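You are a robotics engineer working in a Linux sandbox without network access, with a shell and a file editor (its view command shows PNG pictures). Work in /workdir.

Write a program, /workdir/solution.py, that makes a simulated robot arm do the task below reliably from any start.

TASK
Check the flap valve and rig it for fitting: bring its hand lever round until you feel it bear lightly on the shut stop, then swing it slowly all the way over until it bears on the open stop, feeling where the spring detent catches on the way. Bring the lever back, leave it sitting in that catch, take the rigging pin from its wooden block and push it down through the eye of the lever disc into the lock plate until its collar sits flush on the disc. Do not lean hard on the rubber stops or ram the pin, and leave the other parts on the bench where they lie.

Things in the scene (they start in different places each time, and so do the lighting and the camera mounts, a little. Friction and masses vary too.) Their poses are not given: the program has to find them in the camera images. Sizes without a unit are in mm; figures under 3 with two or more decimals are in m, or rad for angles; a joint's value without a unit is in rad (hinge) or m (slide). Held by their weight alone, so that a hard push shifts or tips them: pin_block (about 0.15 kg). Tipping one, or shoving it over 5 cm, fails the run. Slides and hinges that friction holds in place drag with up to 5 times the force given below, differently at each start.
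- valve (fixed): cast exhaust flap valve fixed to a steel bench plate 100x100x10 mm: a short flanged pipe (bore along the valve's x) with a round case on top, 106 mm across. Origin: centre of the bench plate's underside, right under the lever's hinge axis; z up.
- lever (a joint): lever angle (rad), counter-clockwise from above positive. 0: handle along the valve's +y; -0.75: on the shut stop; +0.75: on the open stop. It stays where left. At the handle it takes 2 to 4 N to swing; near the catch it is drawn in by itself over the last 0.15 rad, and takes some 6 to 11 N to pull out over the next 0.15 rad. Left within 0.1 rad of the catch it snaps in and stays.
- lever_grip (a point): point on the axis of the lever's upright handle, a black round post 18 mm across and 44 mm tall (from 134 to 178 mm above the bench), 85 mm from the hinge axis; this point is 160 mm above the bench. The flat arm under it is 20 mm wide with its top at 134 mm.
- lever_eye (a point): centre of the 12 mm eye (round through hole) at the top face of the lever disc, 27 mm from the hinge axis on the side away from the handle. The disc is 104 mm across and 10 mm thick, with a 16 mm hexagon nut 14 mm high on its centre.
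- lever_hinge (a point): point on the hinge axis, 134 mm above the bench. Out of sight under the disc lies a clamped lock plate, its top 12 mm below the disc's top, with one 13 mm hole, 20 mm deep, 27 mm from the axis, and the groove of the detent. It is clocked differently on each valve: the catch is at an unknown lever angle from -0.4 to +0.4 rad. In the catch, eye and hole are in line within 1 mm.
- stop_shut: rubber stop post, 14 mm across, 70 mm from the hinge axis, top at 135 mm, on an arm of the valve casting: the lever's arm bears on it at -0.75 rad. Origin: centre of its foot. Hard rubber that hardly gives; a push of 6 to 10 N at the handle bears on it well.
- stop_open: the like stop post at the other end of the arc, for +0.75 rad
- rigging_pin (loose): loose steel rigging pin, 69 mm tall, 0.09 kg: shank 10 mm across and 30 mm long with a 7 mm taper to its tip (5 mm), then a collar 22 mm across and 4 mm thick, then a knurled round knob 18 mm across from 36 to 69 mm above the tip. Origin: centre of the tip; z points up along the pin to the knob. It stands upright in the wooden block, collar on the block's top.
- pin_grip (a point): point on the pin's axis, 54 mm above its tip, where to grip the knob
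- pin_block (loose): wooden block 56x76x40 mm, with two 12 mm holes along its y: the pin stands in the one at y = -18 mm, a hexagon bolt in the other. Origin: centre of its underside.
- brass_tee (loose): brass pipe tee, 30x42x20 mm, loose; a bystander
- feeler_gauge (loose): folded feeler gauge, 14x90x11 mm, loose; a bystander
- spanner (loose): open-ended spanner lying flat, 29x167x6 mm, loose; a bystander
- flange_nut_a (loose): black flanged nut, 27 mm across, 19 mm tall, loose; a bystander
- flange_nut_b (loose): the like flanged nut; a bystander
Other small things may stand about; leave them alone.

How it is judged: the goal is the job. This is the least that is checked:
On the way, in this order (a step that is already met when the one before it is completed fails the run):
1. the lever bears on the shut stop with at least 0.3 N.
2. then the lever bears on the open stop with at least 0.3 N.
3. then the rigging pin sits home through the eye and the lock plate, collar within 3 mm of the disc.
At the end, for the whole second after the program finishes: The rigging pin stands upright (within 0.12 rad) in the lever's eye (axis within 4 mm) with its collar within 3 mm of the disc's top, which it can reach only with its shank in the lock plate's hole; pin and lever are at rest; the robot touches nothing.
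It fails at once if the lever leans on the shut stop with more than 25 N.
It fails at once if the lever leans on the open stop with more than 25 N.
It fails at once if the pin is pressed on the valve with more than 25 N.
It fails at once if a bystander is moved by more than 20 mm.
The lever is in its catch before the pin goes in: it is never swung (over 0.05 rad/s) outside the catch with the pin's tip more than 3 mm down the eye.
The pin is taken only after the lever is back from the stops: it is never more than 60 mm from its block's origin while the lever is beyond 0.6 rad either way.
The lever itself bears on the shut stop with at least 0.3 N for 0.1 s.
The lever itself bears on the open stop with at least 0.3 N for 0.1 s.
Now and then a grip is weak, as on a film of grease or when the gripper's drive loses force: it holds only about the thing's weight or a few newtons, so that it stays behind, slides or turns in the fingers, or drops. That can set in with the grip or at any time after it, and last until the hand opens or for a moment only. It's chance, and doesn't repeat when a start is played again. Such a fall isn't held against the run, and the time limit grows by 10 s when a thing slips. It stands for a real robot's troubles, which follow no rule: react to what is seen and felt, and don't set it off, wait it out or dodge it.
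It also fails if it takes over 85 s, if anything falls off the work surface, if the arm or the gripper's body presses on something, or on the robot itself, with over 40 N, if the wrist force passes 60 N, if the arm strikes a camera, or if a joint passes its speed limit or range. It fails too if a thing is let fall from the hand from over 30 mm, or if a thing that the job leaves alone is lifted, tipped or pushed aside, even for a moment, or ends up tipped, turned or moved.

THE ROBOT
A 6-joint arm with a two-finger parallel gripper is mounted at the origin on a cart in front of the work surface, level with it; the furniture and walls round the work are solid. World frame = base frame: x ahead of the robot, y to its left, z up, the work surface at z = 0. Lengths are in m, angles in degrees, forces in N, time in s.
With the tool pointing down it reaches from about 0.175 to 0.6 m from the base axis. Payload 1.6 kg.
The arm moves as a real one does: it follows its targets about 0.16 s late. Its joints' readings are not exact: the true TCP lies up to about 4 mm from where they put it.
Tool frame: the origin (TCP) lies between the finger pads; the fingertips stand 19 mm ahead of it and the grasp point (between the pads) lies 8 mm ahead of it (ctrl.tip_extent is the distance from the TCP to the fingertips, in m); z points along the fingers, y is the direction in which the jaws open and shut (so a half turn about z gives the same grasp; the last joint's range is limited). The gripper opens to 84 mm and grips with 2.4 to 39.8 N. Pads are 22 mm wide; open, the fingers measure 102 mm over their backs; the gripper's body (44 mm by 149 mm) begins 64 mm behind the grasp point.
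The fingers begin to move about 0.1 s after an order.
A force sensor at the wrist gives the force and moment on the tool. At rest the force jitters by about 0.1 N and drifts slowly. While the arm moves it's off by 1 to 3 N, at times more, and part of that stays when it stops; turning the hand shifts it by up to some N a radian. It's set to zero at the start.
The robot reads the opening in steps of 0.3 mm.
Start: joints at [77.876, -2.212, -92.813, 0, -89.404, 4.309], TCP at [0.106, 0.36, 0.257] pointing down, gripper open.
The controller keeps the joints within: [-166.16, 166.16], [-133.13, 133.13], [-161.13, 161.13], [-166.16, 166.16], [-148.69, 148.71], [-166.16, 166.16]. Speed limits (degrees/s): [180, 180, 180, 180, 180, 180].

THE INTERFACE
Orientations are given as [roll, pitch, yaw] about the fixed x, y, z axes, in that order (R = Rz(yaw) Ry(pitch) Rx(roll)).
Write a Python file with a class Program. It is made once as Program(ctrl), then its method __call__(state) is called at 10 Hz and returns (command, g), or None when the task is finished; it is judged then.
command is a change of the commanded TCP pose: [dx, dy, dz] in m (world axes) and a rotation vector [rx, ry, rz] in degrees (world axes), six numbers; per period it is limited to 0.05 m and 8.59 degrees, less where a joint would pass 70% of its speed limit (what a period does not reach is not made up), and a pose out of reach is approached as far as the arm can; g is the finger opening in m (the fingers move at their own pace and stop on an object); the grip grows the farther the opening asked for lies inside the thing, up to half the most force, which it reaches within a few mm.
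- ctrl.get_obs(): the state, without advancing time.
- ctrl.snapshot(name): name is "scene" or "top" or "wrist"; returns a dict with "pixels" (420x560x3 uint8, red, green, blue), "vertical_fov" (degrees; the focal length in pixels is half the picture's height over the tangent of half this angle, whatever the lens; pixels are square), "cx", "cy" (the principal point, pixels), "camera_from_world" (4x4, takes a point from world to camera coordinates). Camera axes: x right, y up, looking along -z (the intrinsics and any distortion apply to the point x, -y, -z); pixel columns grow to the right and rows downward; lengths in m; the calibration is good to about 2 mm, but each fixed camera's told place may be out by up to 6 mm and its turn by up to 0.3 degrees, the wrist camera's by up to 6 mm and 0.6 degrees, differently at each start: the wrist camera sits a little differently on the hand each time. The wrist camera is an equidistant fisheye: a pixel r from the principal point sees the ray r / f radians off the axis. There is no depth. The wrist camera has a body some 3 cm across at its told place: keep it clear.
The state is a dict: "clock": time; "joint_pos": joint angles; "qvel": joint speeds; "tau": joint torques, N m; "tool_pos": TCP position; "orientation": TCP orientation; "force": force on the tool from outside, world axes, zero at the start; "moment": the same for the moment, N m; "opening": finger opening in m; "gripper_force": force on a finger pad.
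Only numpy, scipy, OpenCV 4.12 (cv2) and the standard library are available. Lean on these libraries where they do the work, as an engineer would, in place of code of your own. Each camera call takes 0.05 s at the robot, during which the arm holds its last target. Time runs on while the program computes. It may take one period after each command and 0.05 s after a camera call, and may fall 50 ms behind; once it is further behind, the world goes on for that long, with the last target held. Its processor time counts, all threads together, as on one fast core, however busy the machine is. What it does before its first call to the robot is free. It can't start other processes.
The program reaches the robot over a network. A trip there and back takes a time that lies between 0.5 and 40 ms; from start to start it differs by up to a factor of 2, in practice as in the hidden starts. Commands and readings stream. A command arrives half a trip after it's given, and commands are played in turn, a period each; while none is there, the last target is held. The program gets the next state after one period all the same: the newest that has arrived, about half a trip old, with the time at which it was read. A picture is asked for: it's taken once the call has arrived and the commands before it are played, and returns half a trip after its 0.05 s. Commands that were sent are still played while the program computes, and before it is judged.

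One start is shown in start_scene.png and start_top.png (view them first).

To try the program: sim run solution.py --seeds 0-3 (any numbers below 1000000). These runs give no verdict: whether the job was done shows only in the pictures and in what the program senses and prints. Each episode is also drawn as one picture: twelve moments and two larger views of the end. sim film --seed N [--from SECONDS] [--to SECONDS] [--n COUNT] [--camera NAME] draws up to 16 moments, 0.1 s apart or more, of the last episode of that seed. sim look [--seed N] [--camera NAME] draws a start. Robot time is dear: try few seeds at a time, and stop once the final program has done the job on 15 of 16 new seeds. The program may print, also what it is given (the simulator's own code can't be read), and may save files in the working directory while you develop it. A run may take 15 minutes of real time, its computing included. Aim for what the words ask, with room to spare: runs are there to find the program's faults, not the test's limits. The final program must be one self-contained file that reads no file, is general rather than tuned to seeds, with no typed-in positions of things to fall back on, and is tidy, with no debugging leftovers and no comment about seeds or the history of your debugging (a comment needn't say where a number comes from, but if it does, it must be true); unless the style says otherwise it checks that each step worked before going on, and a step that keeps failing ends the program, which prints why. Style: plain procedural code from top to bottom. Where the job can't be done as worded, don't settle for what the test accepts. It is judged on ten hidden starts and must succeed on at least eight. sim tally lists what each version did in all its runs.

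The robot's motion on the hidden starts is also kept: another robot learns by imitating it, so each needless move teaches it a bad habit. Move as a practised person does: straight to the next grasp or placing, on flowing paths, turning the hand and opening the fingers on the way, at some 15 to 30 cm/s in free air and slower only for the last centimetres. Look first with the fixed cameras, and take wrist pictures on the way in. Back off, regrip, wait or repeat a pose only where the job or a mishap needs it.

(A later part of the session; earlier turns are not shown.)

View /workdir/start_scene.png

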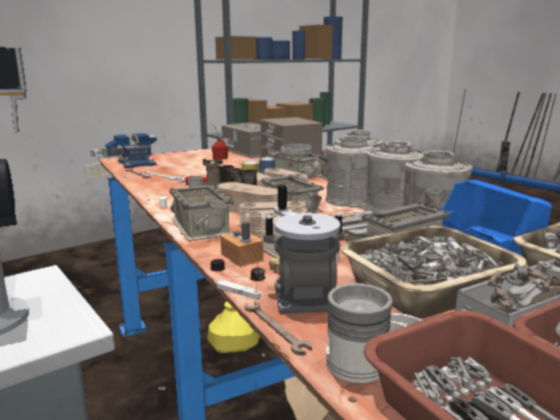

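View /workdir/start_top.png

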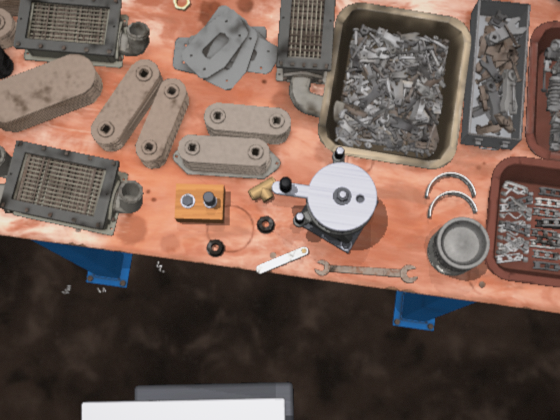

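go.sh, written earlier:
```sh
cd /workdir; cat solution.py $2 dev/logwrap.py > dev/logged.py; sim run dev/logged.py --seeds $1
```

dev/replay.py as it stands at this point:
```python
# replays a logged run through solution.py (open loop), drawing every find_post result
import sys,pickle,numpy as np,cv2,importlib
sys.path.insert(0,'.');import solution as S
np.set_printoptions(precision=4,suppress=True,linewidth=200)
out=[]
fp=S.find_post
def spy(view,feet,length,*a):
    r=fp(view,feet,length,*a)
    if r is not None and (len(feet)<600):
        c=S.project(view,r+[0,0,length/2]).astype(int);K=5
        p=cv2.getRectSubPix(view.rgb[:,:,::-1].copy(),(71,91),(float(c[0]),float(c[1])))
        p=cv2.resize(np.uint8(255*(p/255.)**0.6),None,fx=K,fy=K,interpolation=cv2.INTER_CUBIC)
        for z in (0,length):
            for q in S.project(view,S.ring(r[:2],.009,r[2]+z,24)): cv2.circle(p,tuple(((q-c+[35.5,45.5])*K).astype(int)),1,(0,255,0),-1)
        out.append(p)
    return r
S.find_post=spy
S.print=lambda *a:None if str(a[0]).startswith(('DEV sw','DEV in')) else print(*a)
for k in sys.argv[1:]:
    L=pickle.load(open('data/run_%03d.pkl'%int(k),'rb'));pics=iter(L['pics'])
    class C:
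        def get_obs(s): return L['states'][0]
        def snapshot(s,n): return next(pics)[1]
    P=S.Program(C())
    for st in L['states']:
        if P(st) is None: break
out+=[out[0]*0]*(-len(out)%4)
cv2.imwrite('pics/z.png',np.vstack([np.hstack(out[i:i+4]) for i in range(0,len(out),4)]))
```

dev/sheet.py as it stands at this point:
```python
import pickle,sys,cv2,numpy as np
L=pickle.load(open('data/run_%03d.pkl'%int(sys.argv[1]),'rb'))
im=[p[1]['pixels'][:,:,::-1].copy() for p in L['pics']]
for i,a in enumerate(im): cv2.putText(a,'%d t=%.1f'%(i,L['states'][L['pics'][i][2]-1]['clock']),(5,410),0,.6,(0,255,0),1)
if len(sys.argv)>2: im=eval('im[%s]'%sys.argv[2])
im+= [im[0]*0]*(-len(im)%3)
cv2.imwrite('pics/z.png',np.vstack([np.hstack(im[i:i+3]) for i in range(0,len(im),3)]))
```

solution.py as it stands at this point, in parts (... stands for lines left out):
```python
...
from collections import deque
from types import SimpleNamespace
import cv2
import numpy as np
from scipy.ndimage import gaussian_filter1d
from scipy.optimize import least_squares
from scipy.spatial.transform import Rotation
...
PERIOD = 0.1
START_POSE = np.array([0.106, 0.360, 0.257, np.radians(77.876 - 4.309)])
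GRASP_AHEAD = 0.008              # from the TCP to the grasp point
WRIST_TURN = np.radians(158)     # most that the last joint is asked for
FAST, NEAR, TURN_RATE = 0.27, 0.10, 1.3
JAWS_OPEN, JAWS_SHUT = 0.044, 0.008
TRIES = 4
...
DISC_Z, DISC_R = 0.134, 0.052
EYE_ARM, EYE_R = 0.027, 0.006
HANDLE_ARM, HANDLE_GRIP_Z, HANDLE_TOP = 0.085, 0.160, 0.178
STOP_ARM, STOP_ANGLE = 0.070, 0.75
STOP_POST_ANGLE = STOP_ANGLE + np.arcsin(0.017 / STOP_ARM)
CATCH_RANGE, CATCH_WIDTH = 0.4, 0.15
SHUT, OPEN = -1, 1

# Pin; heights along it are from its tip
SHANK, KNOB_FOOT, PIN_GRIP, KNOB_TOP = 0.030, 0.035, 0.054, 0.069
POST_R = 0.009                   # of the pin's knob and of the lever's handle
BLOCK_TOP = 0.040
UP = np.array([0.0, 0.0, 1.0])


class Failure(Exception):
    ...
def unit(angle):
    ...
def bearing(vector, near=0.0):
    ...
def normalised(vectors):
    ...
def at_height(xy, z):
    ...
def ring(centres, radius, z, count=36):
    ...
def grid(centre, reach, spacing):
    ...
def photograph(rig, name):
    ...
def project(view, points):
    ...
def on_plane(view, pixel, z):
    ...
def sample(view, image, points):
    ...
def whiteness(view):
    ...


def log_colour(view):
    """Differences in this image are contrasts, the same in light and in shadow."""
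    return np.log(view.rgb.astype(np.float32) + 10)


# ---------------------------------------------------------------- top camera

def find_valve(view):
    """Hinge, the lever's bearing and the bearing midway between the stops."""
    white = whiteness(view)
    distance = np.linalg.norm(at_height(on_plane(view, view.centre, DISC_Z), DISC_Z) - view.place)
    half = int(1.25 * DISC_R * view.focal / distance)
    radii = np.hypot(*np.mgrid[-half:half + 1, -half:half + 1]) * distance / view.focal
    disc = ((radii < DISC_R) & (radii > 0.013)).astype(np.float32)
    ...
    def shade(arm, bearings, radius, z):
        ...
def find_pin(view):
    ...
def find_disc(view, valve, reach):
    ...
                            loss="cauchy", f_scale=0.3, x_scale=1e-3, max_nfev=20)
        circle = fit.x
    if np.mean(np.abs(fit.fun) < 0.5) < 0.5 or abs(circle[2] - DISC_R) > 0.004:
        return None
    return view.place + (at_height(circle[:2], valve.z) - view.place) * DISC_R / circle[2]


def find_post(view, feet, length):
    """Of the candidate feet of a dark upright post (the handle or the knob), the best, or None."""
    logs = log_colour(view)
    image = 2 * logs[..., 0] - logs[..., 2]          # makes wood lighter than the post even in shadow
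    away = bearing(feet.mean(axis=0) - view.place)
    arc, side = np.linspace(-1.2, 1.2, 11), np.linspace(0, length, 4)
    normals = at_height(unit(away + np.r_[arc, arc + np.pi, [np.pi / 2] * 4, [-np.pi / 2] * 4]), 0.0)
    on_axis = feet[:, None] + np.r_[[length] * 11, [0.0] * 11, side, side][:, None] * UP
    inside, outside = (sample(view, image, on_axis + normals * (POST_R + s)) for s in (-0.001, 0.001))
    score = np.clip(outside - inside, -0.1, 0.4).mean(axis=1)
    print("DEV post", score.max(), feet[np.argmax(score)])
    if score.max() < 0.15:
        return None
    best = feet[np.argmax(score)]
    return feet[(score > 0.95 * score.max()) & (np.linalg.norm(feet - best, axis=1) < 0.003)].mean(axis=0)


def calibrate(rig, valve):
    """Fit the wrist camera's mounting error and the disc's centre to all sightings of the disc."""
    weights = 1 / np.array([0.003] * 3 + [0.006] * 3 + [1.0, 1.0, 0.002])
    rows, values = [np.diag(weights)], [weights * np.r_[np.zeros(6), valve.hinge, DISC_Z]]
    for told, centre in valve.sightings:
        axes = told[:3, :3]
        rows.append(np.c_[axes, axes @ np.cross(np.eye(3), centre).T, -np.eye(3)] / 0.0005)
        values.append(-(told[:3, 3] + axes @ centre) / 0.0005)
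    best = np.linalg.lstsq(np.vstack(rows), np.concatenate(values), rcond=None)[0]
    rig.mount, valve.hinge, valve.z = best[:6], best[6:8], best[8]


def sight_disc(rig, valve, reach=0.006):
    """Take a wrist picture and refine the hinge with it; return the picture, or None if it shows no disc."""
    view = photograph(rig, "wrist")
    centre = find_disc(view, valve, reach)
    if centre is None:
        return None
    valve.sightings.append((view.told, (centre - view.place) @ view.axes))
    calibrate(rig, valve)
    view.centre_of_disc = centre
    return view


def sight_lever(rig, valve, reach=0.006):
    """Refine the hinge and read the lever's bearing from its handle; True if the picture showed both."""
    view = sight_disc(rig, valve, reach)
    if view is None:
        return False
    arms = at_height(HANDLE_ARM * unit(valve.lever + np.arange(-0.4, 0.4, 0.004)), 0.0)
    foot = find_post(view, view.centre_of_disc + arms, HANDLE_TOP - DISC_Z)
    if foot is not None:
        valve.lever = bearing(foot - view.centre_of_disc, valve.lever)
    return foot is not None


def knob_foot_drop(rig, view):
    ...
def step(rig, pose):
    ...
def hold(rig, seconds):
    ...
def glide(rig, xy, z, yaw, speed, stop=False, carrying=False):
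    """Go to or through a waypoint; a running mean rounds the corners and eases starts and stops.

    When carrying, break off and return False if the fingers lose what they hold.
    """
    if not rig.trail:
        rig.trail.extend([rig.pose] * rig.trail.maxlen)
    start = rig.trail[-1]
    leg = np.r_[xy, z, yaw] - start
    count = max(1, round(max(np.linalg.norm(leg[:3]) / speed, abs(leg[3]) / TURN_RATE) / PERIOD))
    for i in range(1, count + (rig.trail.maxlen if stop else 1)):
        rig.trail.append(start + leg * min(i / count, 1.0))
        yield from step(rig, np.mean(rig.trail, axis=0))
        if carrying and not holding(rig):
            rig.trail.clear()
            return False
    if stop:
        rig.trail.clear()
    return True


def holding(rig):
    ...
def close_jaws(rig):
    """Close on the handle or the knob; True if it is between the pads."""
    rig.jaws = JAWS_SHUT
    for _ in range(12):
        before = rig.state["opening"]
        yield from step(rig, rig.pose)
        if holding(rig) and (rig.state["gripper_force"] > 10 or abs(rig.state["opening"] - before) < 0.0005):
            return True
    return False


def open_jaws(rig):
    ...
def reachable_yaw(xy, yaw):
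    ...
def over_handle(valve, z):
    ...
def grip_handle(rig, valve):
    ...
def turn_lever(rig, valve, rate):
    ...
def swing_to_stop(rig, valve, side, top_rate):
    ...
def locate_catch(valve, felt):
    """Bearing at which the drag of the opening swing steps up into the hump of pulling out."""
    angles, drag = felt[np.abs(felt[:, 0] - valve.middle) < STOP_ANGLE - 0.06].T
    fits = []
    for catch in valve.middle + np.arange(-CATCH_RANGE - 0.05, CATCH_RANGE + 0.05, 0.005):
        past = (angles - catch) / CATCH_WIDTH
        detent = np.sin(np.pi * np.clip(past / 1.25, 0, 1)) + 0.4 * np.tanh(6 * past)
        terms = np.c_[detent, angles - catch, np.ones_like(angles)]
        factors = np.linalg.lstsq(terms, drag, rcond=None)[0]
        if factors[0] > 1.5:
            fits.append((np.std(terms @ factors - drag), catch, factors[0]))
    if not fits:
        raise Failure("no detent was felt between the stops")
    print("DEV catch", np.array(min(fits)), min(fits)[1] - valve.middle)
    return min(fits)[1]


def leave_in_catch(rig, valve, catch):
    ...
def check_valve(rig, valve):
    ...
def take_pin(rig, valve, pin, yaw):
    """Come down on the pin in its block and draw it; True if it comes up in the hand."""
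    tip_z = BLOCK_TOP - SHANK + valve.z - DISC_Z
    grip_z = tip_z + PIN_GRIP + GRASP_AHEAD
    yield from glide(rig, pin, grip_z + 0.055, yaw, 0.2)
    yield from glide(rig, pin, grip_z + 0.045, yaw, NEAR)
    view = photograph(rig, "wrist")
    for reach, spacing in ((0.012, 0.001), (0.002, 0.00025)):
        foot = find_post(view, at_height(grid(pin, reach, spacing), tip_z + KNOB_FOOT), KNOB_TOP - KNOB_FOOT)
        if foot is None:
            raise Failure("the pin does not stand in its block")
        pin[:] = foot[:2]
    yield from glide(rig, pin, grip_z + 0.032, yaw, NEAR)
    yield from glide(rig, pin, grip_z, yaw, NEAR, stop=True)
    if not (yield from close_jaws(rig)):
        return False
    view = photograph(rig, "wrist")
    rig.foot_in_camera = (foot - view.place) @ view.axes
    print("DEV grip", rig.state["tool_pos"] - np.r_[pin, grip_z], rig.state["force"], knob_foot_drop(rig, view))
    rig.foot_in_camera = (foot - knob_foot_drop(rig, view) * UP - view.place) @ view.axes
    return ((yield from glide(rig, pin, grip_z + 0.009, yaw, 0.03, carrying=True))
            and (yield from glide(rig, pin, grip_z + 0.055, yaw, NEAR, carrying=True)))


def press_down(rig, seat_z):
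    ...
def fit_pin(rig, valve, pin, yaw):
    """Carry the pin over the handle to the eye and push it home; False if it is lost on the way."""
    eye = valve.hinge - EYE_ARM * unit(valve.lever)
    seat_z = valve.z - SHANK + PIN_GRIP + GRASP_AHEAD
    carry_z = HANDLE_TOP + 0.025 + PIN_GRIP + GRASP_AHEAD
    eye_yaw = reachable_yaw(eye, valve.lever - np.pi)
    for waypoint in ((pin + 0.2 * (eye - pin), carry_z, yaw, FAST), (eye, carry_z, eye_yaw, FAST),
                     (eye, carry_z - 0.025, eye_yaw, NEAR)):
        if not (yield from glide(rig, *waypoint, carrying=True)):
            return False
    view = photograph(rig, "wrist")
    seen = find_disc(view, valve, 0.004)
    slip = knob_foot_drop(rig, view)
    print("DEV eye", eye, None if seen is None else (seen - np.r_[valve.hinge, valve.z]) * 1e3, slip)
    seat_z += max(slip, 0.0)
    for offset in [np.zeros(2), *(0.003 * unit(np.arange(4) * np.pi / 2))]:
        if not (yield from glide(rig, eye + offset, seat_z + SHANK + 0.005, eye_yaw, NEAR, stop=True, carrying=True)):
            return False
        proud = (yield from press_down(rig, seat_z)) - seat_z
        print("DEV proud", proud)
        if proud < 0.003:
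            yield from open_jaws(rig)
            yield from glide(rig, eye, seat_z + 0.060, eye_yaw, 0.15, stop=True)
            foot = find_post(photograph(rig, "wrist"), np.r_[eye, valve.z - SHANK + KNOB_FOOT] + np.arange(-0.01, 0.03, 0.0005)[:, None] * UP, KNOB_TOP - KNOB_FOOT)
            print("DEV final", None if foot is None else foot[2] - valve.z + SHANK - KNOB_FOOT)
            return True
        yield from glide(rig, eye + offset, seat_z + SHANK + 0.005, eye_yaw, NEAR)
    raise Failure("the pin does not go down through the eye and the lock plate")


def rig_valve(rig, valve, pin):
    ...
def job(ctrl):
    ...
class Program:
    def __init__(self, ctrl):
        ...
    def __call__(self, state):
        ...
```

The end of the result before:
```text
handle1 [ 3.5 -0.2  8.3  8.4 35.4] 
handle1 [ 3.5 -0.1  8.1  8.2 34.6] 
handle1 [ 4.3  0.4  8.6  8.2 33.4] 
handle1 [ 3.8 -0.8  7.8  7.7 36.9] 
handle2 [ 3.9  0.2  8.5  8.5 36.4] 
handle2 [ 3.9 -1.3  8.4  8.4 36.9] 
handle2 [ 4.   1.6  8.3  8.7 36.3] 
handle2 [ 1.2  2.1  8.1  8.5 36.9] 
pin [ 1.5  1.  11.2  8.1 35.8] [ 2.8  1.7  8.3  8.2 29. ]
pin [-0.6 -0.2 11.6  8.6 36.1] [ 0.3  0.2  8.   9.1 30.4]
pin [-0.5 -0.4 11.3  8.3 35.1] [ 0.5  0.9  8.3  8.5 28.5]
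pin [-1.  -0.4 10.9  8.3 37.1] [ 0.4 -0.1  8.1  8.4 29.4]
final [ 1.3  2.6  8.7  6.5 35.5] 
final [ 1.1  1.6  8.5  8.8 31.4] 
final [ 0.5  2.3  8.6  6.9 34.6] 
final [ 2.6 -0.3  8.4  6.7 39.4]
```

```bash
cd /workdir; python3 - <<'E'
s=open('solution.py').read()
def between(a,b,new):
    global s
    i=s.index(a);j=s.index(b,i);s=s[:i]+new+s[j:]
between('def find_post','def calibrate','''def find_post(view, image, bases, shape):
    """Of the candidate bases of an upright round thing that is dark in the image, the best, or None.

    The shape holds (height over the base, radius) of the foot and of the top of its outline.
    """
    away = bearing(bases.mean(axis=0) - view.place)
    arc = np.linspace(-1.45, 1.45, 15)
    normals = at_height(unit(away + np.r_[arc + np.pi, arc]), 0.0)
    heights, radii = np.repeat(shape, len(arc), axis=0).T[..., None]
    inside, outside = (sample(view, image, bases[:, None] + heights * UP + normals * (radii + s))
                       for s in (-0.0008, 0.0008))
    score = np.clip(outside - inside, -0.1, 0.4).mean(axis=1)
    best = bases[np.argmax(score)]
    print("DEV post", score.max(), best)
    if score.max() < 0.15:
        return None
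    return bases[(score > 0.95 * score.max()) & (np.linalg.norm(bases - best, axis=1) < 0.003)].mean(axis=0)


''')
s=s.replace('''

# ---------------------------------------------------------------- top camera''','''

def redness(view):
    """High on the wood and the bench, low on steel."""
    logs = log_colour(view)
    return logs[..., 0] - logs[..., 2]


# ---------------------------------------------------------------- top camera''')
s=s.replace('find_post(view, view.centre_of_disc + arms, HANDLE_TOP - DISC_Z)','find_post(view, log_colour(view)[..., 0], view.centre_of_disc + arms, HANDLE_SHAPE)')
s=s.replace('''SHANK, KNOB_FOOT, PIN_GRIP, KNOB_TOP = 0.030, 0.035, 0.054, 0.069''','''SHANK, KNOB_FOOT, PIN_GRIP = 0.030, 0.037, 0.054''')
s=s.replace('''UP = np''','''
# Outlines as they look in pictures: (height, radius) of the foot and of the top
HANDLE_SHAPE = [(0.006, 0.0084), (0.042, 0.0084)]      # above the disc
KNOB_SHAPE = [(KNOB_FOOT, 0.0083), (0.067, 0.0084)]    # above the pin's tip
COLLAR_AND_KNOB_SHAPE = [(0.033, 0.0112), (0.068, 0.0084)]
UP = np''')
s=s.replace('''        foot = find_post(view, at_height(grid(pin, reach, spacing), tip_z + KNOB_FOOT), KNOB_TOP - KNOB_FOOT)
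        if foot is None:''','''        tip = find_post(view, redness(view), at_height(grid(pin, reach, spacing), tip_z), COLLAR_AND_KNOB_SHAPE)
        if tip is None:''').replace('pin[:] = foot[:2]','pin[:] = tip[:2]').replace('''    rig.foot_in_camera = (foot - view.place) @ view.axes
''','''    foot = tip + KNOB_FOOT * UP
    rig.foot_in_camera = (foot - view.place) @ view.axes
''')
between('            foot = find_post(photo','            return True\n        yield from glide(rig, eye + off','''            view = photograph(rig, "wrist")
            tip = find_post(view, log_colour(view)[..., 0], np.r_[eye, valve.z - SHANK] + np.arange(-0.01, 0.03, 0.0005)[:, None] * UP, KNOB_SHAPE)
            print("DEV final", None if tip is None else tip[2] - valve.z + SHANK)
''')
open('solution.py','w').write(s)
s=open('dev/replay.py').read()
s=s.replace('def spy(view,feet,length,*a):\n    r=fp(view,feet,length,*a)','def spy(view,img,feet,shape):\n    r=fp(view,img,feet,shape);length=shape[0][0]+shape[1][0]').replace('for z in (0,length):','for z,rad in shape:').replace('r[:2],.009','r[:2],rad')
s=s.replace("    for st in L['states']:\n        if P(st) is None: break","""    G=S.step
    for st in L['states']:
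        try:
            if P(st) is None: break
        except RuntimeError: break""")
open('dev/replay.py','w').write(s)
E
python3 dev/replay.py 4 5 6 7
```

View /workdir/pics/z.png

```text
DEV post 0.3943238 [ 0.5207 -0.2317  0.1247]
the lever bears on the shut stop (4.2 N over its drag)
the lever bears on the open stop (4.6 N over its drag)
DEV travel 1.5091211840383632 -0.00653258417020508
DEV catch [0.8195 0.7469 3.4587] 0.08500000000000041
DEV post 0.39999995 [ 0.5084 -0.2151  0.1312]
the lever sits in its catch at +0.106 rad
DEV cal [ 0.0883  2.1118 -5.7055  0.3023  0.4006  0.1952] [ 0.447  -0.2738] 0.13130731906421045 5 [ 0.4567 -0.0697]
DEV post 0.39999995 [ 0.4557 -0.0687  0.0073]
DEV post 0.39999995 [ 0.4557 -0.0692  0.0073]
DEV grip [-0.0011 -0.0014  0.0008] [3.2219 1.4198 0.5987] -0.0034999999999999927
DEV eye [ 0.4276 -0.2926] [ 0.0031  1.4259 -0.1166] 1.0408340855860843e-17
DEV proud 0.0004756245523256375
DEV post 0.275991 [ 0.4276 -0.2926  0.1063]
DEV final 0.005000000000000018
the pin is home
DEV post 0.39999995 [ 0.5102 -0.2021  0.1272]
the lever bears on the shut stop (4.1 N over its drag)
the lever bears on the open stop (4.3 N over its drag)
DEV travel 1.4917574462228798 0.013554723775182631
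DEV catch [0.8677 0.427  6.0466] -0.3399999999999999
DEV post 0.39999995 [ 0.5225 -0.2147  0.132 ]
the lever sits in its catch at -0.330 rad
DEV cal [-1.7224  4.2831 -3.5155 -2.9332 -1.6326 -1.0357] [ 0.4453 -0.2503] 0.13194786746250797 5 [ 0.4494 -0.0756]
DEV post 0.39090583 [ 0.4484 -0.0756  0.0079]
DEV post 0.39999995 [ 0.4489 -0.0753  0.0079]
DEV grip [ 0.0007 -0.      0.0008] [-0.2692 -2.6897  0.0118] -0.0034999999999999927
DEV eye [ 0.4209 -0.2617] [0.3398 0.6404 0.2863] -0.00049999999999999
DEV proud 0.0004834571035453872
DEV post 0.27220973 [ 0.4209 -0.2617  0.1059]
DEV final 0.003500000000000003
the pin is home
DEV post 0.39999995 [ 0.4901 -0.2158  0.1342]
the lever bears on the shut stop (4.4 N over its drag)
the lever bears on the open stop (3.9 N over its drag)
DEV travel 1.512275912788685 0.0038072248411655796
DEV catch [0.958  1.1922 4.2718] 0.3800000000000008
DEV post 0.3322968 [ 0.4598 -0.2035  0.1338]
DEV post 0.39999995 [ 0.4743 -0.2082  0.1337]
stopped: the fingers do not open
DEV post 0.39999995 [ 0.4909 -0.2181  0.1296]
the lever bears on the shut stop (3.7 N over its drag)
the lever bears on the open stop (3.7 N over its drag)
DEV travel 1.5147738203293764 -0.0022115568938706476
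DEV catch [0.8124 0.7162 3.2157] 0.04500000000000037
DEV post 0.39935786 [ 0.504  -0.2339  0.1332]
the lever sits in its catch at +0.059 rad
DEV cal [-1.6815 -3.5667 -3.8704 -0.3887 -2.5023 -0.9976] [ 0.4406 -0.2908] 0.13273776133384665 7 [ 0.4395 -0.0752]
DEV post 0.39999995 [ 0.4395 -0.0752  0.0087]
DEV post 0.39999995 [ 0.439  -0.0757  0.0087]
DEV grip [ 0.0007 -0.0001  0.0008] [-1.3291  1.2298  0.4589] -0.0034999999999999927
DEV eye [ 0.4205 -0.3088] [-0.6634 -0.1361  0.9304] 1.0408340855860843e-17
DEV proud 0.0003872189849402352
DEV post 0.278113 [ 0.4205 -0.3088  0.1072]
DEV final 0.004750000000000018
the pin is home
```

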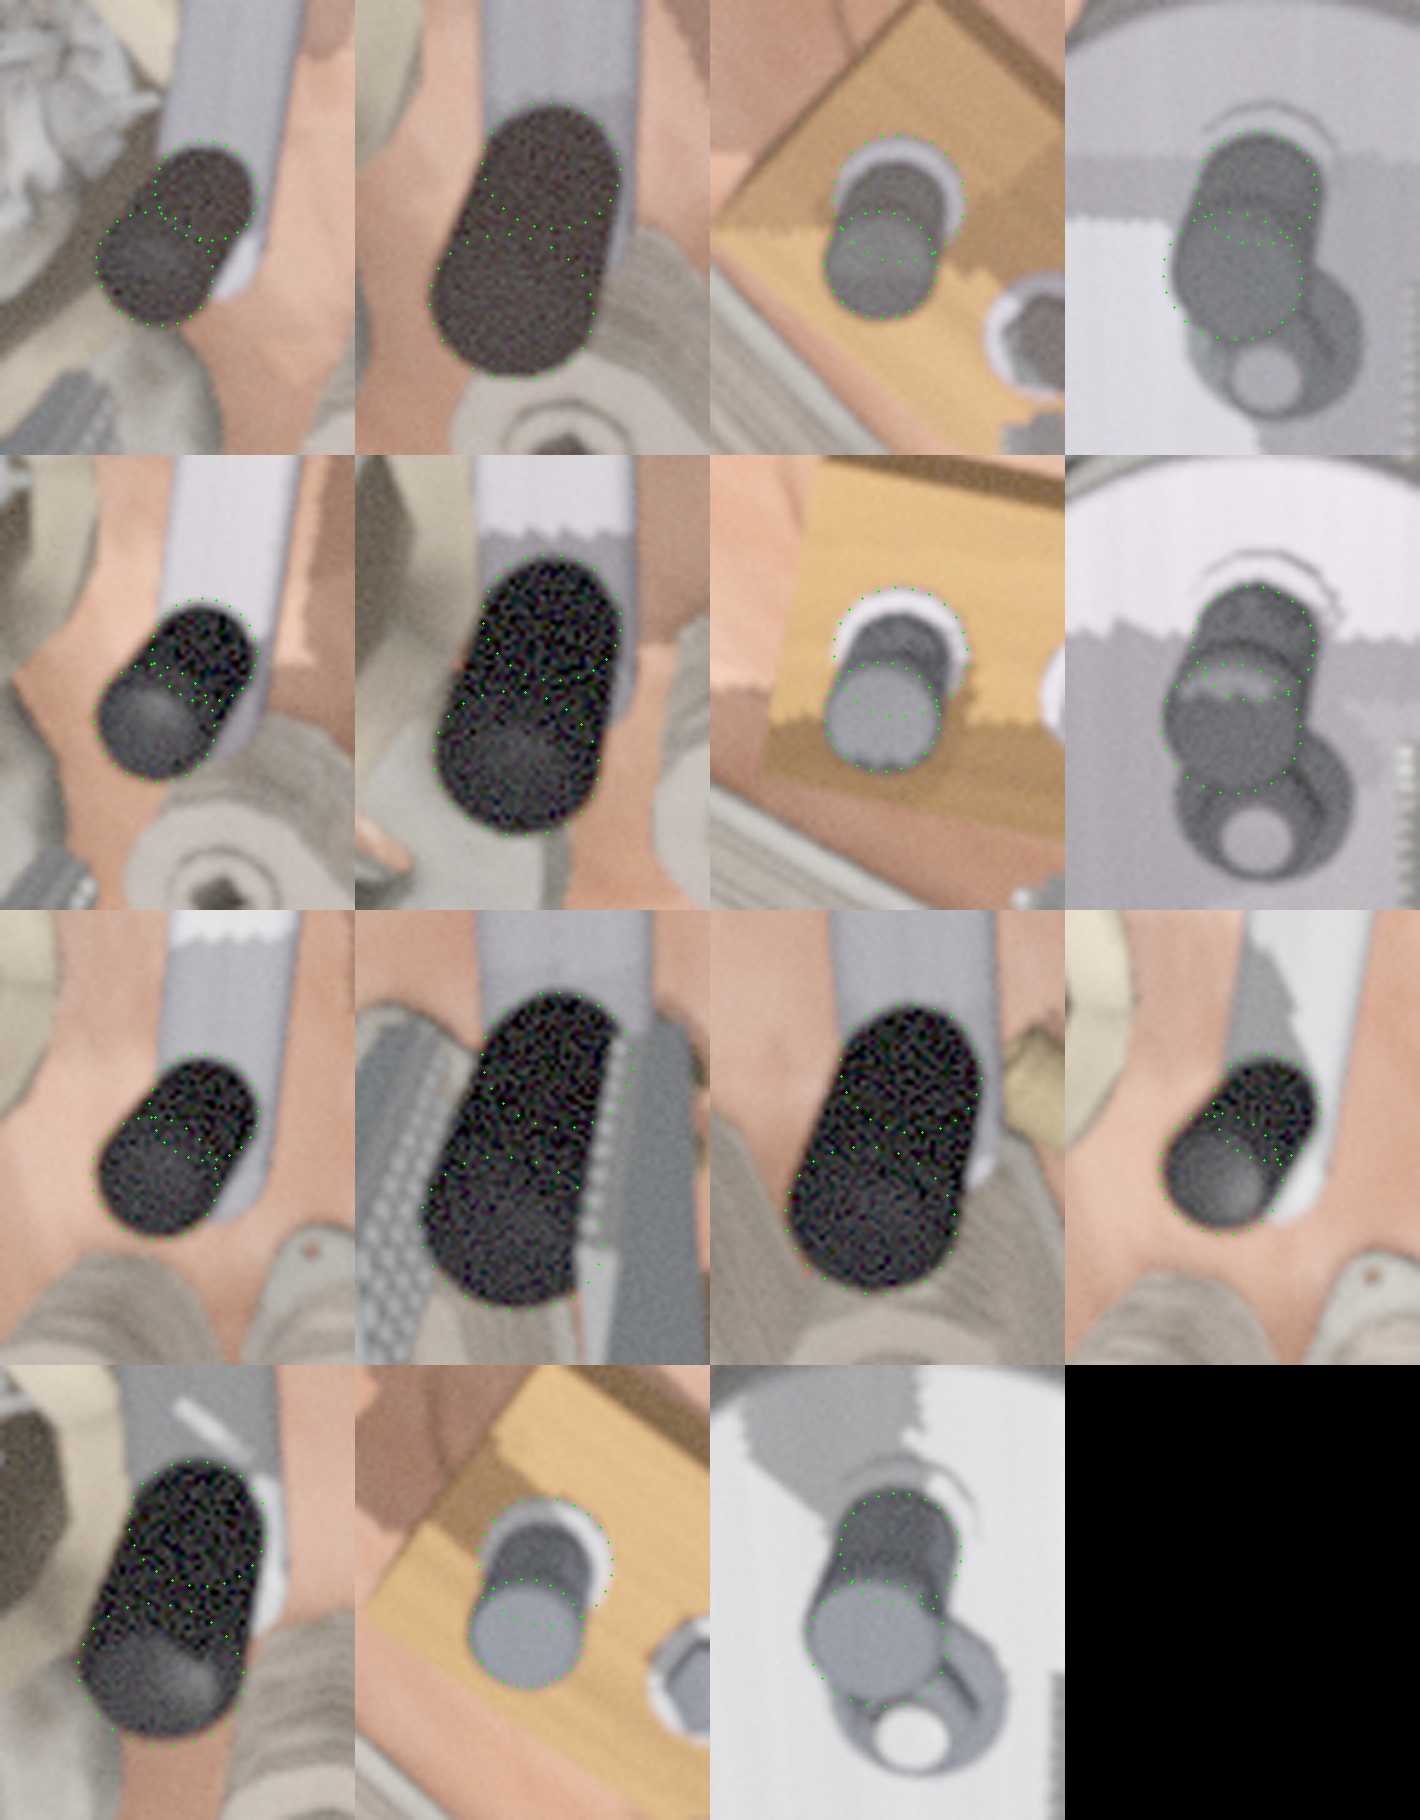

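```bash
cd /workdir; python3 - <<'E'
s=open('solution.py').read()
def between(a,b,new):
    global s
    i=s.index(a);j=s.index(b,i);s=s[:i]+new+s[j:]
s=s.replace('0.030, 0.037, 0.054','0.030, 0.040, 0.054')
s=s.replace('past = (angles - catch) / CATCH_WIDTH','past = (angles - catch + 0.015) / CATCH_WIDTH')
s=s.replace('''    seen = find_disc(view, valve, 0.004)
''','').replace('None if seen is None else (seen - np.r_[valve.hinge, valve.z]) * 1e3, ','')
open('solution.py','w').write(s)
E
cat > dev/stat.py <<'E'
import sys,pickle,numpy as np
np.set_printoptions(precision=1,suppress=True,linewidth=200)
for k in sys.argv[1:]:
    L=pickle.load(open('data/run_%03d.pkl'%int(k),'rb'));S=L['states']
    I=np.array([[float(x) for x in l.replace('[',' ').replace(']',' ').split()[2:]] for l in L['out'] if l.startswith('DEV in')])
    op=np.array([s['opening'] for s in S]);gf=np.array([s['gripper_force'] for s in S]);h=(op<.0178)&(op>.016)
    t=np.diff([s['clock'] for s in S])
    if len(I): print(k,'insert lateral',abs(I[:-4,2:4]-I[0,2:4]).max(0),'fz',(I[:-4,4]-I[0,4]).max().round(1),'min gf',gf[h].min().round(1),'maxgap',t.max().round(2),'j6',max(s['joint_pos'][5] for s in S).round())
E
bash dev/go.sh 7-14 | grep -vE "DEV (post|cal|travel)|printed|drawn"; python3 dev/stat.py 4 5 6 7 8 9 10 11 12 13 14 15
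```

```text
seed 7: ran (28.33 s)
  peaks (forces smoothed over 0.04 s; joint_speed as a share of its limit): {'wrist_N': 14.58, 'joint_speed': 0.29}
    log 9
    the lever bears on the shut stop (4.2 N over its drag)
    the lever bears on the open stop (4.5 N over its drag)
    DEV catch [0.773  0.6177 3.788 ] -0.11999999999999966
    the lever sits in its catch at -0.129 rad
    DEV grip [0.0004 0.0002 0.0008] [-2.5352 -0.8392 -0.0968] 0.0005000000000000109
    DEV eye [ 0.4216 -0.2587] 0.0005000000000000109
    DEV proud -6.269352938961803e-05
    DEV final -0.0004999999999999727
    the pin is home
seed 8: ran (26.17 s)
  peaks (forces smoothed over 0.04 s; joint_speed as a share of its limit): {'wrist_N': 15.28, 'joint_speed': 0.3}
    log 10
    the lever bears on the shut stop (3.8 N over its drag)
    the lever bears on the open stop (4.8 N over its drag)
    DEV catch [0.662  1.3156 3.7981] 0.2950000000000006
    the lever sits in its catch at +0.288 rad
    DEV grip [ 0.0003 -0.0002  0.0007] [3.3107 4.9181 0.4228] -0.00049999999999999
    DEV eye [ 0.4337 -0.2619] 1.0408340855860843e-17
    DEV proud 0.00039904305766602644
    DEV final 0.0030000000000000165
    the pin is home
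seed 9: ran (28.56 s)
  peaks (forces smoothed over 0.04 s; joint_speed as a share of its limit): {'wrist_N': 16.17, 'joint_speed': 0.3}
    log 11
    the lever bears on the shut stop (3.6 N over its drag)
    the lever bears on the open stop (3.5 N over its drag)
    DEV catch [0.8605 1.2023 4.7589] 0.1850000000000005
    the lever sits in its catch at +0.177 rad
    DEV grip [ 0.0002 -0.0003  0.0007] [-3.1117  0.7473  0.283 ] -0.0009999999999999905
    DEV eye [ 0.4367 -0.3171] 0.0005000000000000109
    DEV proud -0.00012372148629388735
    DEV final 0.0010000000000000286
    the pin is home
seed 10: ran (26.97 s)
  peaks (forces smoothed over 0.04 s; joint_speed as a share of its limit): {'wrist_N': 15.45, 'joint_speed': 0.33}
    log 8
    the lever bears on the shut stop (3.7 N over its drag)
    the lever bears on the open stop (5.1 N over its drag)
    DEV catch [0.8516 0.7377 3.8517] 0.03000000000000047
    the lever sits in its catch at +0.028 rad
    DEV grip [0.0003 0.0001 0.0007] [ 1.7395 -1.5318 -0.4237] 1.0408340855860843e-17
    DEV eye [ 0.4272 -0.3162] 0.0005000000000000109
    DEV proud -0.00010506514735839079
    DEV final 0.0
    the pin is home
seed 11: ran (32.28 s)
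  peaks (forces smoothed over 0.04 s; joint_speed as a share of its limit): {'wrist_N': 16.45, 'joint_speed': 0.3}
    log 13
    the lever bears on the shut stop (4.4 N over its drag)
    the lever bears on the open stop (3.9 N over its drag)
    DEV catch [0.8335 0.3999 3.6782] -0.24499999999999983
    the lever sits in its catch at -0.248 rad
    DEV grip [-0.0034 -0.0077  0.0008] [1.0216 1.5055 0.5029] -0.0029999999999999923
    DEV eye [ 0.4146 -0.2855] 0.0005000000000000109
    DEV proud 0.0295599270966051
    DEV proud 0.029569222610845464
    DEV proud -5.734461348272379e-07
    DEV final 0.0012500000000000289
    the pin is home
seed 12: ran (26.91 s)
  peaks (forces smoothed over 0.04 s; joint_speed as a share of its limit): {'wrist_N': 13.14, 'joint_speed': 0.33}
    log 12
    the lever bears on the shut stop (3.7 N over its drag)
    the lever bears on the open stop (4.3 N over its drag)
    DEV catch [0.7407 0.6001 3.5763] -0.10999999999999965
    the lever sits in its catch at -0.089 rad
    DEV grip [ 0.0002 -0.0003  0.0007] [ 1.3546 -0.0843  0.6566] -0.0009999999999999905
    DEV eye [ 0.418 -0.255] 0.0005000000000000109
    DEV proud -5.8099505401643103e-05
    DEV final 0.004000000000000017
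    the pin is home
seed 13: ran (29.14 s)
  peaks (forces smoothed over 0.04 s; joint_speed as a share of its limit): {'wrist_N': 13.45, 'joint_speed': 0.29}
    log 14
    the lever bears on the shut stop (3.6 N over its drag)
    the lever bears on the open stop (4.2 N over its drag)
    DEV catch [0.8332 0.4623 4.8208] -0.2949999999999999
    the lever sits in its catch at -0.299 rad
    DEV grip [-0.0002 -0.0012  0.0007] [ 2.4473 -1.3913  0.4183] -0.00049999999999999
    DEV eye [ 0.422  -0.2587] 1.0408340855860843e-17
    DEV proud 0.0004951965619726661
    DEV final -0.002249999999999988
    the pin is home
seed 14: ran (27.43 s)
  peaks (forces smoothed over 0.04 s; joint_speed as a share of its limit): {'wrist_N': 11.93, 'joint_speed': 0.3}
    log 15
    the lever bears on the shut stop (4.3 N over its drag)
    the lever bears on the open stop (5.8 N over its drag)
    DEV catch [0.7746 1.1781 5.2964] 0.12500000000000044
    the lever sits in its catch at +0.116 rad
    DEV grip [ 0.0002 -0.0004  0.0007] [0.3586 0.5903 0.2209] -0.00049999999999999
    DEV eye [ 0.4353 -0.3107] 1.0408340855860843e-17
    DEV proud 0.00038005101631308214
    DEV final -0.0017499999999999877
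    the pin is home
8 run
4 insert lateral [2.8 1.8] fz 0.7 min gf 19.8 maxgap 0.17 j6 162.0
5 insert lateral [0.7 3.2] fz 1.4 min gf 19.9 maxgap 0.17 j6 162.0
6 insert lateral [1.4 1.4] fz 0.7 min gf 19.9 maxgap 0.17 j6 158.0
7 insert lateral [0.5 0.8] fz 0.3 min gf 19.9 maxgap 0.18 j6 164.0
8 insert lateral [0.4 1. ] fz 0.2 min gf 7.0 maxgap 0.17 j6 158.0
9 insert lateral [0.5 1.5] fz 1.1 min gf 7.4 maxgap 0.17 j6 160.0
10 insert lateral [0.4 0.5] fz 0.3 min gf 19.8 maxgap 0.18 j6 150.0
11 insert lateral [0.4 0.6] fz 0.2 min gf 19.9 maxgap 0.17 j6 147.0
12 insert lateral [0.4 0.7] fz 0.8 min gf 19.9 maxgap 0.17 j6 159.0
13 insert lateral [5.9 3.7] fz 8.2 min gf 19.8 maxgap 0.18 j6 166.0
14 insert lateral [1.7 2.9] fz 1.0 min gf 19.9 maxgap 0.17 j6 166.0
15 insert lateral [1.1 0.3] fz 0.6 min gf 19.9 maxgap 0.17 j6 146.0
```

```bash
cd /workdir; python3 - <<'E'
import pickle
import numpy as np;np.set_printoptions(precision=1,suppress=True,linewidth=200)
L=pickle.load(open('data/run_013.pkl','rb'))
p=np.array([.106,.36,.257]);y=73.567
for s,c in zip(L['states'],L['cmds']):
    if 3.8<s['clock']<9 or 19<s['clock']<20.6: print(round(s['clock'],2),p*1e3,round(y,1),(s['tool_pos']-p)*1e3,s['orientation'],s['joint_pos'],s['force'],round(s['opening']*1e3,1))
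    if c is not None:p=p+c[0][:3];y+=c[0][5]
for k in (8,9):
    L=pickle.load(open('data/run_%03d.pkl'%k,'rb'))
    print([(round(s['clock'],1),round(s['opening']*1e3,1),round(s['gripper_force'],1)) for s in L['states'] if s['opening']<.02 and s['gripper_force']<19])
E
head -12 data/out_013.txt
```

```text
3.83 [ 472.1 -193.6  166.4] -109.8 [ 0.1 -0.5  3. ] [ 180.     0.  -109.9] [-19.2  22.5 -77.4   0.  -80.1  90.7] [ 0.7  1.7 -0.5] 43.9
3.92 [ 472.1 -193.6  166.4] -109.8 [ 0.2 -0.4  1.4] [-180.     0.  -109.9] [-19.2  22.6 -77.6   0.  -79.8  90.7] [0.3 1.9 0.2] 39.0
4.03 [ 472.1 -193.6  166.4] -109.8 [ 0.2 -0.4  0.9] [-180.     0.  -109.9] [-19.2  22.6 -77.6   0.  -79.7  90.7] [0.4 2.2 0.2] 29.1
4.12 [ 472.1 -193.6  166.4] -109.8 [ 2.  -1.   0.7] [-179.6    0.  -109.8] [-19.2  22.6 -77.6   0.  -79.4  90.6] [ 4.9 -0.5 -1.8] 18.2
4.22 [ 472.1 -193.6  166.4] -109.8 [ 2.  -1.   0.7] [-179.6    0.  -109.6] [-19.2  22.6 -77.6   0.  -79.4  90.5] [ 5.   0.2 -1.2] 17.4
4.33 [ 473.2 -194.1  166.4] -110.7 [ 0.8 -0.4  0.7] [-179.6    0.  -109.6] [-19.2  22.6 -77.6   0.  -79.4  90.4] [ 5.2  0.2 -1.5] 17.4
4.42 [ 475.5 -195.2  166.4] -112.4 [-1.5  0.7  0.7] [-179.7   -0.  -109.7] [-19.1  22.7 -77.5  -0.  -79.5  90.5] [5.4 0.5 2.7] 17.4
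4.53 [ 478.9 -197.   166.4] -115.0 [-4.7  2.5  0.7] [-180.    -0.1 -110.8] [-19.1  23.  -77.2  -0.1 -79.8  91.7] [2.4 0.9 4.4] 17.4
4.62 [ 482.2 -199.   166.4] -117.6 [-7.4  4.2  0.6] [ 179.6   -0.2 -112.7] [-19.1  23.4 -76.6  -0.2 -80.4  93.6] [-1.1  1.8  6. ] 17.4
4.72 [ 485.4 -201.1  166.4] -120.2 [-9.1  5.4  0.6] [ 179.3   -0.3 -115. ] [-19.1  24.  -75.8  -0.2 -80.9  96. ] [-1.5  1.7  4.6] 17.4
4.83 [ 488.5 -203.4  166.4] -122.7 [-8.8  6.   0.6] [ 179.3   -0.4 -117.5] [-19.1  24.7 -74.9  -0.3 -81.1  98.5] [-0.6  1.7  5.2] 17.4
4.92 [ 491.4 -205.8  166.4] -125.3 [-8.5  6.6  0.5] [ 179.3   -0.5 -120. ] [-19.1  25.3 -74.   -0.3 -81.4 100.9] [-1.3  2.1  6.3] 17.4
5.03 [ 494.3 -208.3  166.4] -127.9 [-8.2  7.1  0.5] [ 179.3   -0.5 -122.5] [-19.2  26.  -73.1  -0.3 -81.6 103.3] [-1.4  1.9  6.5] 17.4
5.12 [ 497.1 -210.9  166.4] -130.5 [-7.7  7.6  0.6] [ 179.4   -0.4 -125. ] [-19.4  26.6 -72.2  -0.3 -81.9 105.7] [-0.8  2.5  6.2] 17.4
5.29 [ 499.9 -213.4  166.4] -133.1 [-6.3  6.9  0.5] [ 179.4   -0.4 -128.6] [-19.6  27.5 -71.   -0.2 -82.2 109. ] [0.4 1.3 5.2] 17.4
5.39 [ 502.6 -216.1  166.4] -135.6 [-6.8  7.8  0.5] [ 179.4   -0.4 -130.5] [-19.7  28.  -70.3  -0.2 -82.4 110.9] [-0.7  2.7  6.5] 17.4
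5.49 [ 505.1 -218.8  166.4] -138.2 [-6.8  8.3  0.5] [ 179.4   -0.4 -132.8] [-19.8  28.6 -69.5  -0.2 -82.6 113. ] [-0.   2.2  5.7] 17.4
5.59 [ 507.5 -221.7  166.4] -140.8 [-6.5  8.5  0.5] [ 179.5   -0.4 -135.3] [-20.   29.2 -68.6  -0.2 -82.9 115.4] [0. 1. 5.] 17.4
5.69 [ 509.8 -224.7  166.4] -143.4 [-6.   8.6  0.5] [ 179.6   -0.4 -137.9] [-20.2  29.8 -67.7  -0.2 -83.1 117.8] [0.6 0.3 4.4] 17.4
5.79 [ 512.  -227.8  166.4] -145.9 [-5.7  8.9  0.5] [ 179.6   -0.4 -140.5] [-20.4  30.4 -66.8  -0.2 -83.3 120.1] [0.4 0.6 4.8] 17.4
5.89 [ 514.  -230.9  166.4] -148.5 [-6.4 10.2  0.5] [ 179.4   -0.5 -143. ] [-20.5  31.  -66.   -0.1 -83.8 122.5] [-1.7  2.9  6.8] 17.4
6.07 [ 516.  -234.3  166.4] -151.1 [-4.1  7.7  0.5] [ 179.7   -0.4 -147. ] [-20.9  31.9 -64.7  -0.1 -83.9 126.1] [0.9 0.9 6.1] 17.4
6.17 [ 517.8 -237.7  166.4] -153.7 [-4.9  9.5  0.5] [ 179.5   -0.5 -148.7] [-21.1  32.3 -64.1  -0.1 -84.3 127.7] [0.9 1.7 5.7] 17.4
6.27 [ 519.4 -241.2  166.4] -156.3 [-5.  10.6  0.4] [ 179.7   -0.8 -150.8] [-21.1  32.8 -63.3  -0.4 -84.6 129.7] [0.1 1.1 5.2] 17.4
6.37 [ 520.9 -244.7  166.4] -158.8 [-4.6 10.9  0.4] [ 179.6   -0.7 -153.3] [-21.4  33.4 -62.5  -0.3 -84.8 131.9] [0.2 1.  5.5] 17.4
6.47 [ 522.2 -248.4  166.4] -161.4 [-4.2 11.1  0.4] [ 179.7   -0.7 -155.8] [-21.6  33.9 -61.7  -0.3 -85.1 134.2] [0.1 1.3 4.8] 17.4
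6.63 [ 523.3 -252.1  166.4] -164.0 [-3.3 10.3  0.4] [ 179.6   -0.6 -159.3] [-22.   34.7 -60.6  -0.2 -85.5 137.3] [0.2 1.8 5.7] 17.4
6.73 [ 524.3 -255.8  166.4] -166.6 [-3.7 12.5  0.4] [ 179.5   -0.7 -161.3] [-22.2  35.1 -60.   -0.1 -85.8 139.1] [-0.8  3.2  6.3] 17.4
6.83 [ 525.1 -259.6  166.4] -169.1 [-4.2 15.   0.3] [ 179.3   -0.9 -163.5] [-22.3  35.5 -59.4  -0.  -86.3 141.2] [-4.1  5.7  8.1] 17.4
6.93 [ 525.7 -263.4  166.4] -171.7 [-4.4 17.   0.3] [ 179.2   -1.1 -165.9] [-22.5  35.9 -58.7   0.  -86.7 143.4] [-5.2  6.4  9. ] 17.4
7.03 [ 526.2 -267.2  166.4] -174.3 [-3.8 17.5  0.3] [ 179.2   -1.  -168.5] [-22.8  36.4 -58.    0.1 -86.9 145.7] [-5.1  7.8  9. ] 17.4
7.13 [ 526.5 -271.1  166.4] -176.9 [-3.4 18.3  0.3] [ 179.2   -1.1 -171.1] [-23.   36.8 -57.4   0.  -87.2 148. ] [-5.9  6.5  8.9] 17.4
7.23 [ 526.6 -275.   166.4] -179.5 [-2.4 17.3  0.3] [ 179.4   -1.  -173.9] [-23.4  37.3 -56.7   0.1 -87.2 150.5] [-3.6  6.   7.8] 17.4
7.4 [ 526.5 -278.9  166.4] -182.0 [-1.4 15.9  0.3] [ 179.4   -1.  -177.4] [-23.9  37.9 -55.8   0.1 -87.5 153.6] [-2.9  6.   7.3] 17.4
7.5 [ 526.3 -282.7  166.4] -184.6 [-0.9 17.4  0.3] [ 179.4   -1.  -179.3] [-24.1  38.1 -55.3   0.1 -87.6 155.2] [-2.9  6.8  7.5] 17.4
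7.6 [ 525.9 -286.5  166.4] -187.1 [-0.2 17.4  0.3] [179.5  -0.9 178.3] [-24.4  38.5 -54.8   0.1 -87.7 157.3] [-1.9  5.6  7.4] 17.4
7.7 [ 525.4 -289.5  166.4] -189.1 [ 0.4 16.5  0.3] [179.6  -0.9 175.9] [-24.8  38.8 -54.3   0.1 -87.8 159.4] [-0.7  4.9  7.3] 17.4
7.8 [ 525.  -291.7  166.4] -190.6 [ 0.8 15.6  0.3] [179.6  -0.8 173.7] [-25.   39.1 -53.9   0.1 -87.9 161.3] [-0.3  4.5  6.9] 17.4
7.97 [ 524.7 -293.3  166.4] -191.7 [ 0.9 13.3  0.3] [179.6  -0.8 171.2] [-25.4  39.3 -53.5   0.1 -88.  163.4] [0.2 4.9 6.7] 17.4
8.07 [ 524.5 -294.1  166.4] -192.2 [ 1.  12.8  0.3] [179.7  -0.8 170.3] [-25.5  39.4 -53.3   0.1 -88.1 164.2] [0.5 4.1 6. ] 17.4
8.17 [ 524.4 -294.8  166.4] -192.7 [ 1.1 12.4  0.3] [179.7  -0.8 169.5] [-25.6  39.5 -53.2   0.1 -88.1 164.8] [1.4 4.3 6.1] 17.4
8.27 [ 524.2 -295.6  166.4] -193.3 [ 1.2 12.2  0.3] [179.7  -0.8 169. ] [-25.7  39.6 -53.1   0.1 -88.1 165.3] [0.9 4.3 6.4] 17.4
8.37 [ 524.  -296.4  166.4] -193.8 [ 1.2 12.   0.3] [179.6  -0.7 168.3] [-25.8  39.6 -53.    0.2 -88.1 165.8] [1.4 4.7 5.9] 17.4
8.47 [ 523.8 -297.1  166.4] -194.3 [ 1.4 12.4  0.3] [179.4  -0.7 168. ] [-26.   39.7 -52.9   0.4 -88.2 166. ] [2.2 7.1 6.6] 17.4
8.57 [ 523.6 -297.9  166.4] -194.8 [ 1.5 12.9  0.3] [179.1  -0.7 167.9] [-26.1  39.8 -52.8   0.7 -88.3 166. ] [2.2 8.9 6.8] 17.4
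8.67 [ 523.6 -297.9  166.4] -194.8 [ 1.5 12.8  0.3] [178.9  -0.6 167.8] [-26.2  39.8 -52.7   0.9 -88.4 165.9] [ 2.4 10.6  6.8] 17.4
8.77 [ 523.6 -297.9  166.4] -194.8 [ 1.5 12.7  0.3] [178.8  -0.6 167.8] [-26.3  39.8 -52.6   1.  -88.4 165.9] [ 2.3 11.4  7.2] 17.4
8.87 [ 523.9 -296.6  166.4] -193.9 [ 1.2 11.5  0.3] [178.8  -0.6 167.8] [-26.3  39.8 -52.6   1.  -88.4 165.9] [ 2.6 11.4  7.1] 17.4
8.97 [ 524.5 -294.1  166.4] -192.2 [0.6 8.9 0.3] [178.8  -0.6 167.9] [-26.3  39.8 -52.6   1.  -88.4 165.9] [ 2.3 11.4  7. ] 17.4
19.1 [ 487.9 -180.4  213. ] -153.7 [ 13.3 -45.7   5. ] [ 180.     0.4 -152.6] [-21.5  28.7 -61.6   0.3 -89.4 131. ] [1.2 1.5 0. ] 43.9
19.2 [ 476.1 -156.3  209.7] -154.5 [ 15.8 -50.2   8.5] [ 180.     0.4 -153. ] [-19.9  25.6 -66.    0.3 -88.2 133.1] [0.4 1.5 1. ] 43.9
19.3 [ 464.3 -132.1  206.4] -155.3 [ 17.2 -50.9   9.8] [ 179.9    0.4 -153.6] [-17.9  22.2 -70.8   0.3 -86.7 135.7] [2.1 2.  1. ] 43.9
19.4 [ 452.5 -108.   203. ] -156.1 [ 17.8 -51.1  10.3] [ 179.9    0.4 -154.3] [-15.6  18.9 -75.6   0.3 -85.2 138.7] [ 0.2  1.7 -0.2] 43.9
19.5 [443.7 -89.8 196. ] -156.7 [ 15.1 -45.   14.1] [ 179.9    0.4 -155. ] [-13.2  15.8 -80.    0.4 -84.  141.8] [ 0.9  1.5 -0.2] 43.9
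19.6 [437.8 -77.8 185.2] -157.1 [ 10.3 -33.7  19.5] [ 179.7    0.2 -155.4] [-10.7  13.3 -83.8   0.4 -82.9 144.6] [0.6 1.5 0.2] 43.9
19.7 [434.9 -71.7 170.8] -157.3 [  5.8 -23.7  25.4] [ 179.7    0.3 -155.8] [ -8.9  11.6 -87.1   0.4 -81.2 146.9] [0.8 1.2 0.5] 43.9
19.8 [434.9 -71.7 152.7] -157.3 [  1.1 -13.4  31.3] [ 179.7    0.3 -156.1] [ -7.7  10.8 -89.9   0.4 -79.2 148.3] [ 1.6  2.2 -0.2] 43.9
19.9 [434.9 -71.7 136.6] -157.3 [-1.2 -9.4 32.4] [ 179.7    0.4 -156.3] [ -7.2  10.7 -92.2   0.4 -76.9 149. ] [ 0.8  1.2 -0.5] 43.9
20.07 [435.  -71.6 121.8] -157.3 [-1.5 -8.  27.1] [ 180.     0.7 -156.4] [ -7.   11.2 -94.8   0.4 -73.5 149.3] [0.7 1.2 0.5] 43.9
20.18 [435.1 -71.5 108.8] -157.3 [-2.1 -7.9 26.5] [ 179.9    0.5 -156.5] [ -7.   11.9 -96.    0.4 -71.7 149.4] [ 1.4  1.  -0.1] 43.9
20.27 [435.2 -71.3  97.7] -157.3 [-2.5 -7.9 24.3] [ 179.8    0.4 -156.5] [ -6.9  12.7 -97.1   0.4 -69.9 149.4] [1.  1.5 0.9] 43.9
20.38 [435.3 -71.2  86.5] -157.3 [-2.4 -7.9 23.4] [ 179.8    0.4 -156.5] [ -6.9  13.5 -98.1   0.4 -68.2 149.4] [1.7 0.6 1. ] 43.9
20.48 [435.3 -71.2  78.5] -157.3 [-2.7 -7.7 18.8] [ 179.7    0.3 -156.5] [ -6.9  14.4 -99.    0.4 -66.5 149.4] [1.2 1.5 0.4] 43.9
20.57 [435.3 -71.2  73.1] -157.3 [-3.1 -7.6 13.6] [ 179.7    0.2 -156.5] [ -6.9  15.2 -99.8   0.4 -65.  149.4] [ 1.2  1.3 -0.4] 43.9
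[(4.8, 17.4, 7.0), (18.8, 17.7, 15.6)]
[(4.0, 17.4, 7.4), (20.3, 17.7, 15.5)]
DEV post 0.2884182 [ 0.4721 -0.1935  0.1286]
DEV sw 4.33 cmd 0.481 a 0.470 drag 4.6 fr 2.4 fz -1.5 op 17.4 gf 19.9
DEV sw 4.42 cmd 0.451 a 0.470 drag 4.6 fr 2.8 fz 2.7 op 17.4 gf 19.9
DEV sw 4.53 cmd 0.406 a 0.469 drag 1.8 fr 1.9 fz 4.4 op 17.4 gf 19.9
DEV sw 4.62 cmd 0.361 a 0.462 drag -1.8 fr 1.1 fz 6.0 op 17.4 gf 19.9
DEV sw 4.72 cmd 0.316 a 0.441 drag -2.1 fr 0.8 fz 4.6 op 17.4 gf 19.9
DEV sw 4.83 cmd 0.271 a 0.396 drag -1.4 fr 1.1 fz 5.2 op 17.4 gf 19.9
DEV sw 4.92 cmd 0.226 a 0.353 drag -2.2 fr 1.1 fz 6.3 op 17.4 gf 19.9
DEV sw 5.03 cmd 0.181 a 0.308 drag -2.2 fr 0.7 fz 6.5 op 17.4 gf 19.9
DEV sw 5.12 cmd 0.136 a 0.263 drag -2.1 fr 1.5 fz 6.2 op 17.4 gf 19.9
DEV sw 5.29 cmd 0.166 a 0.276 drag -0.5 fr 1.3 fz 5.2 op 17.4 gf 19.9
DEV sw 5.39 cmd 0.121 a 0.244 drag -2.2 fr 1.6 fz 6.5 op 17.4 gf 19.9
```

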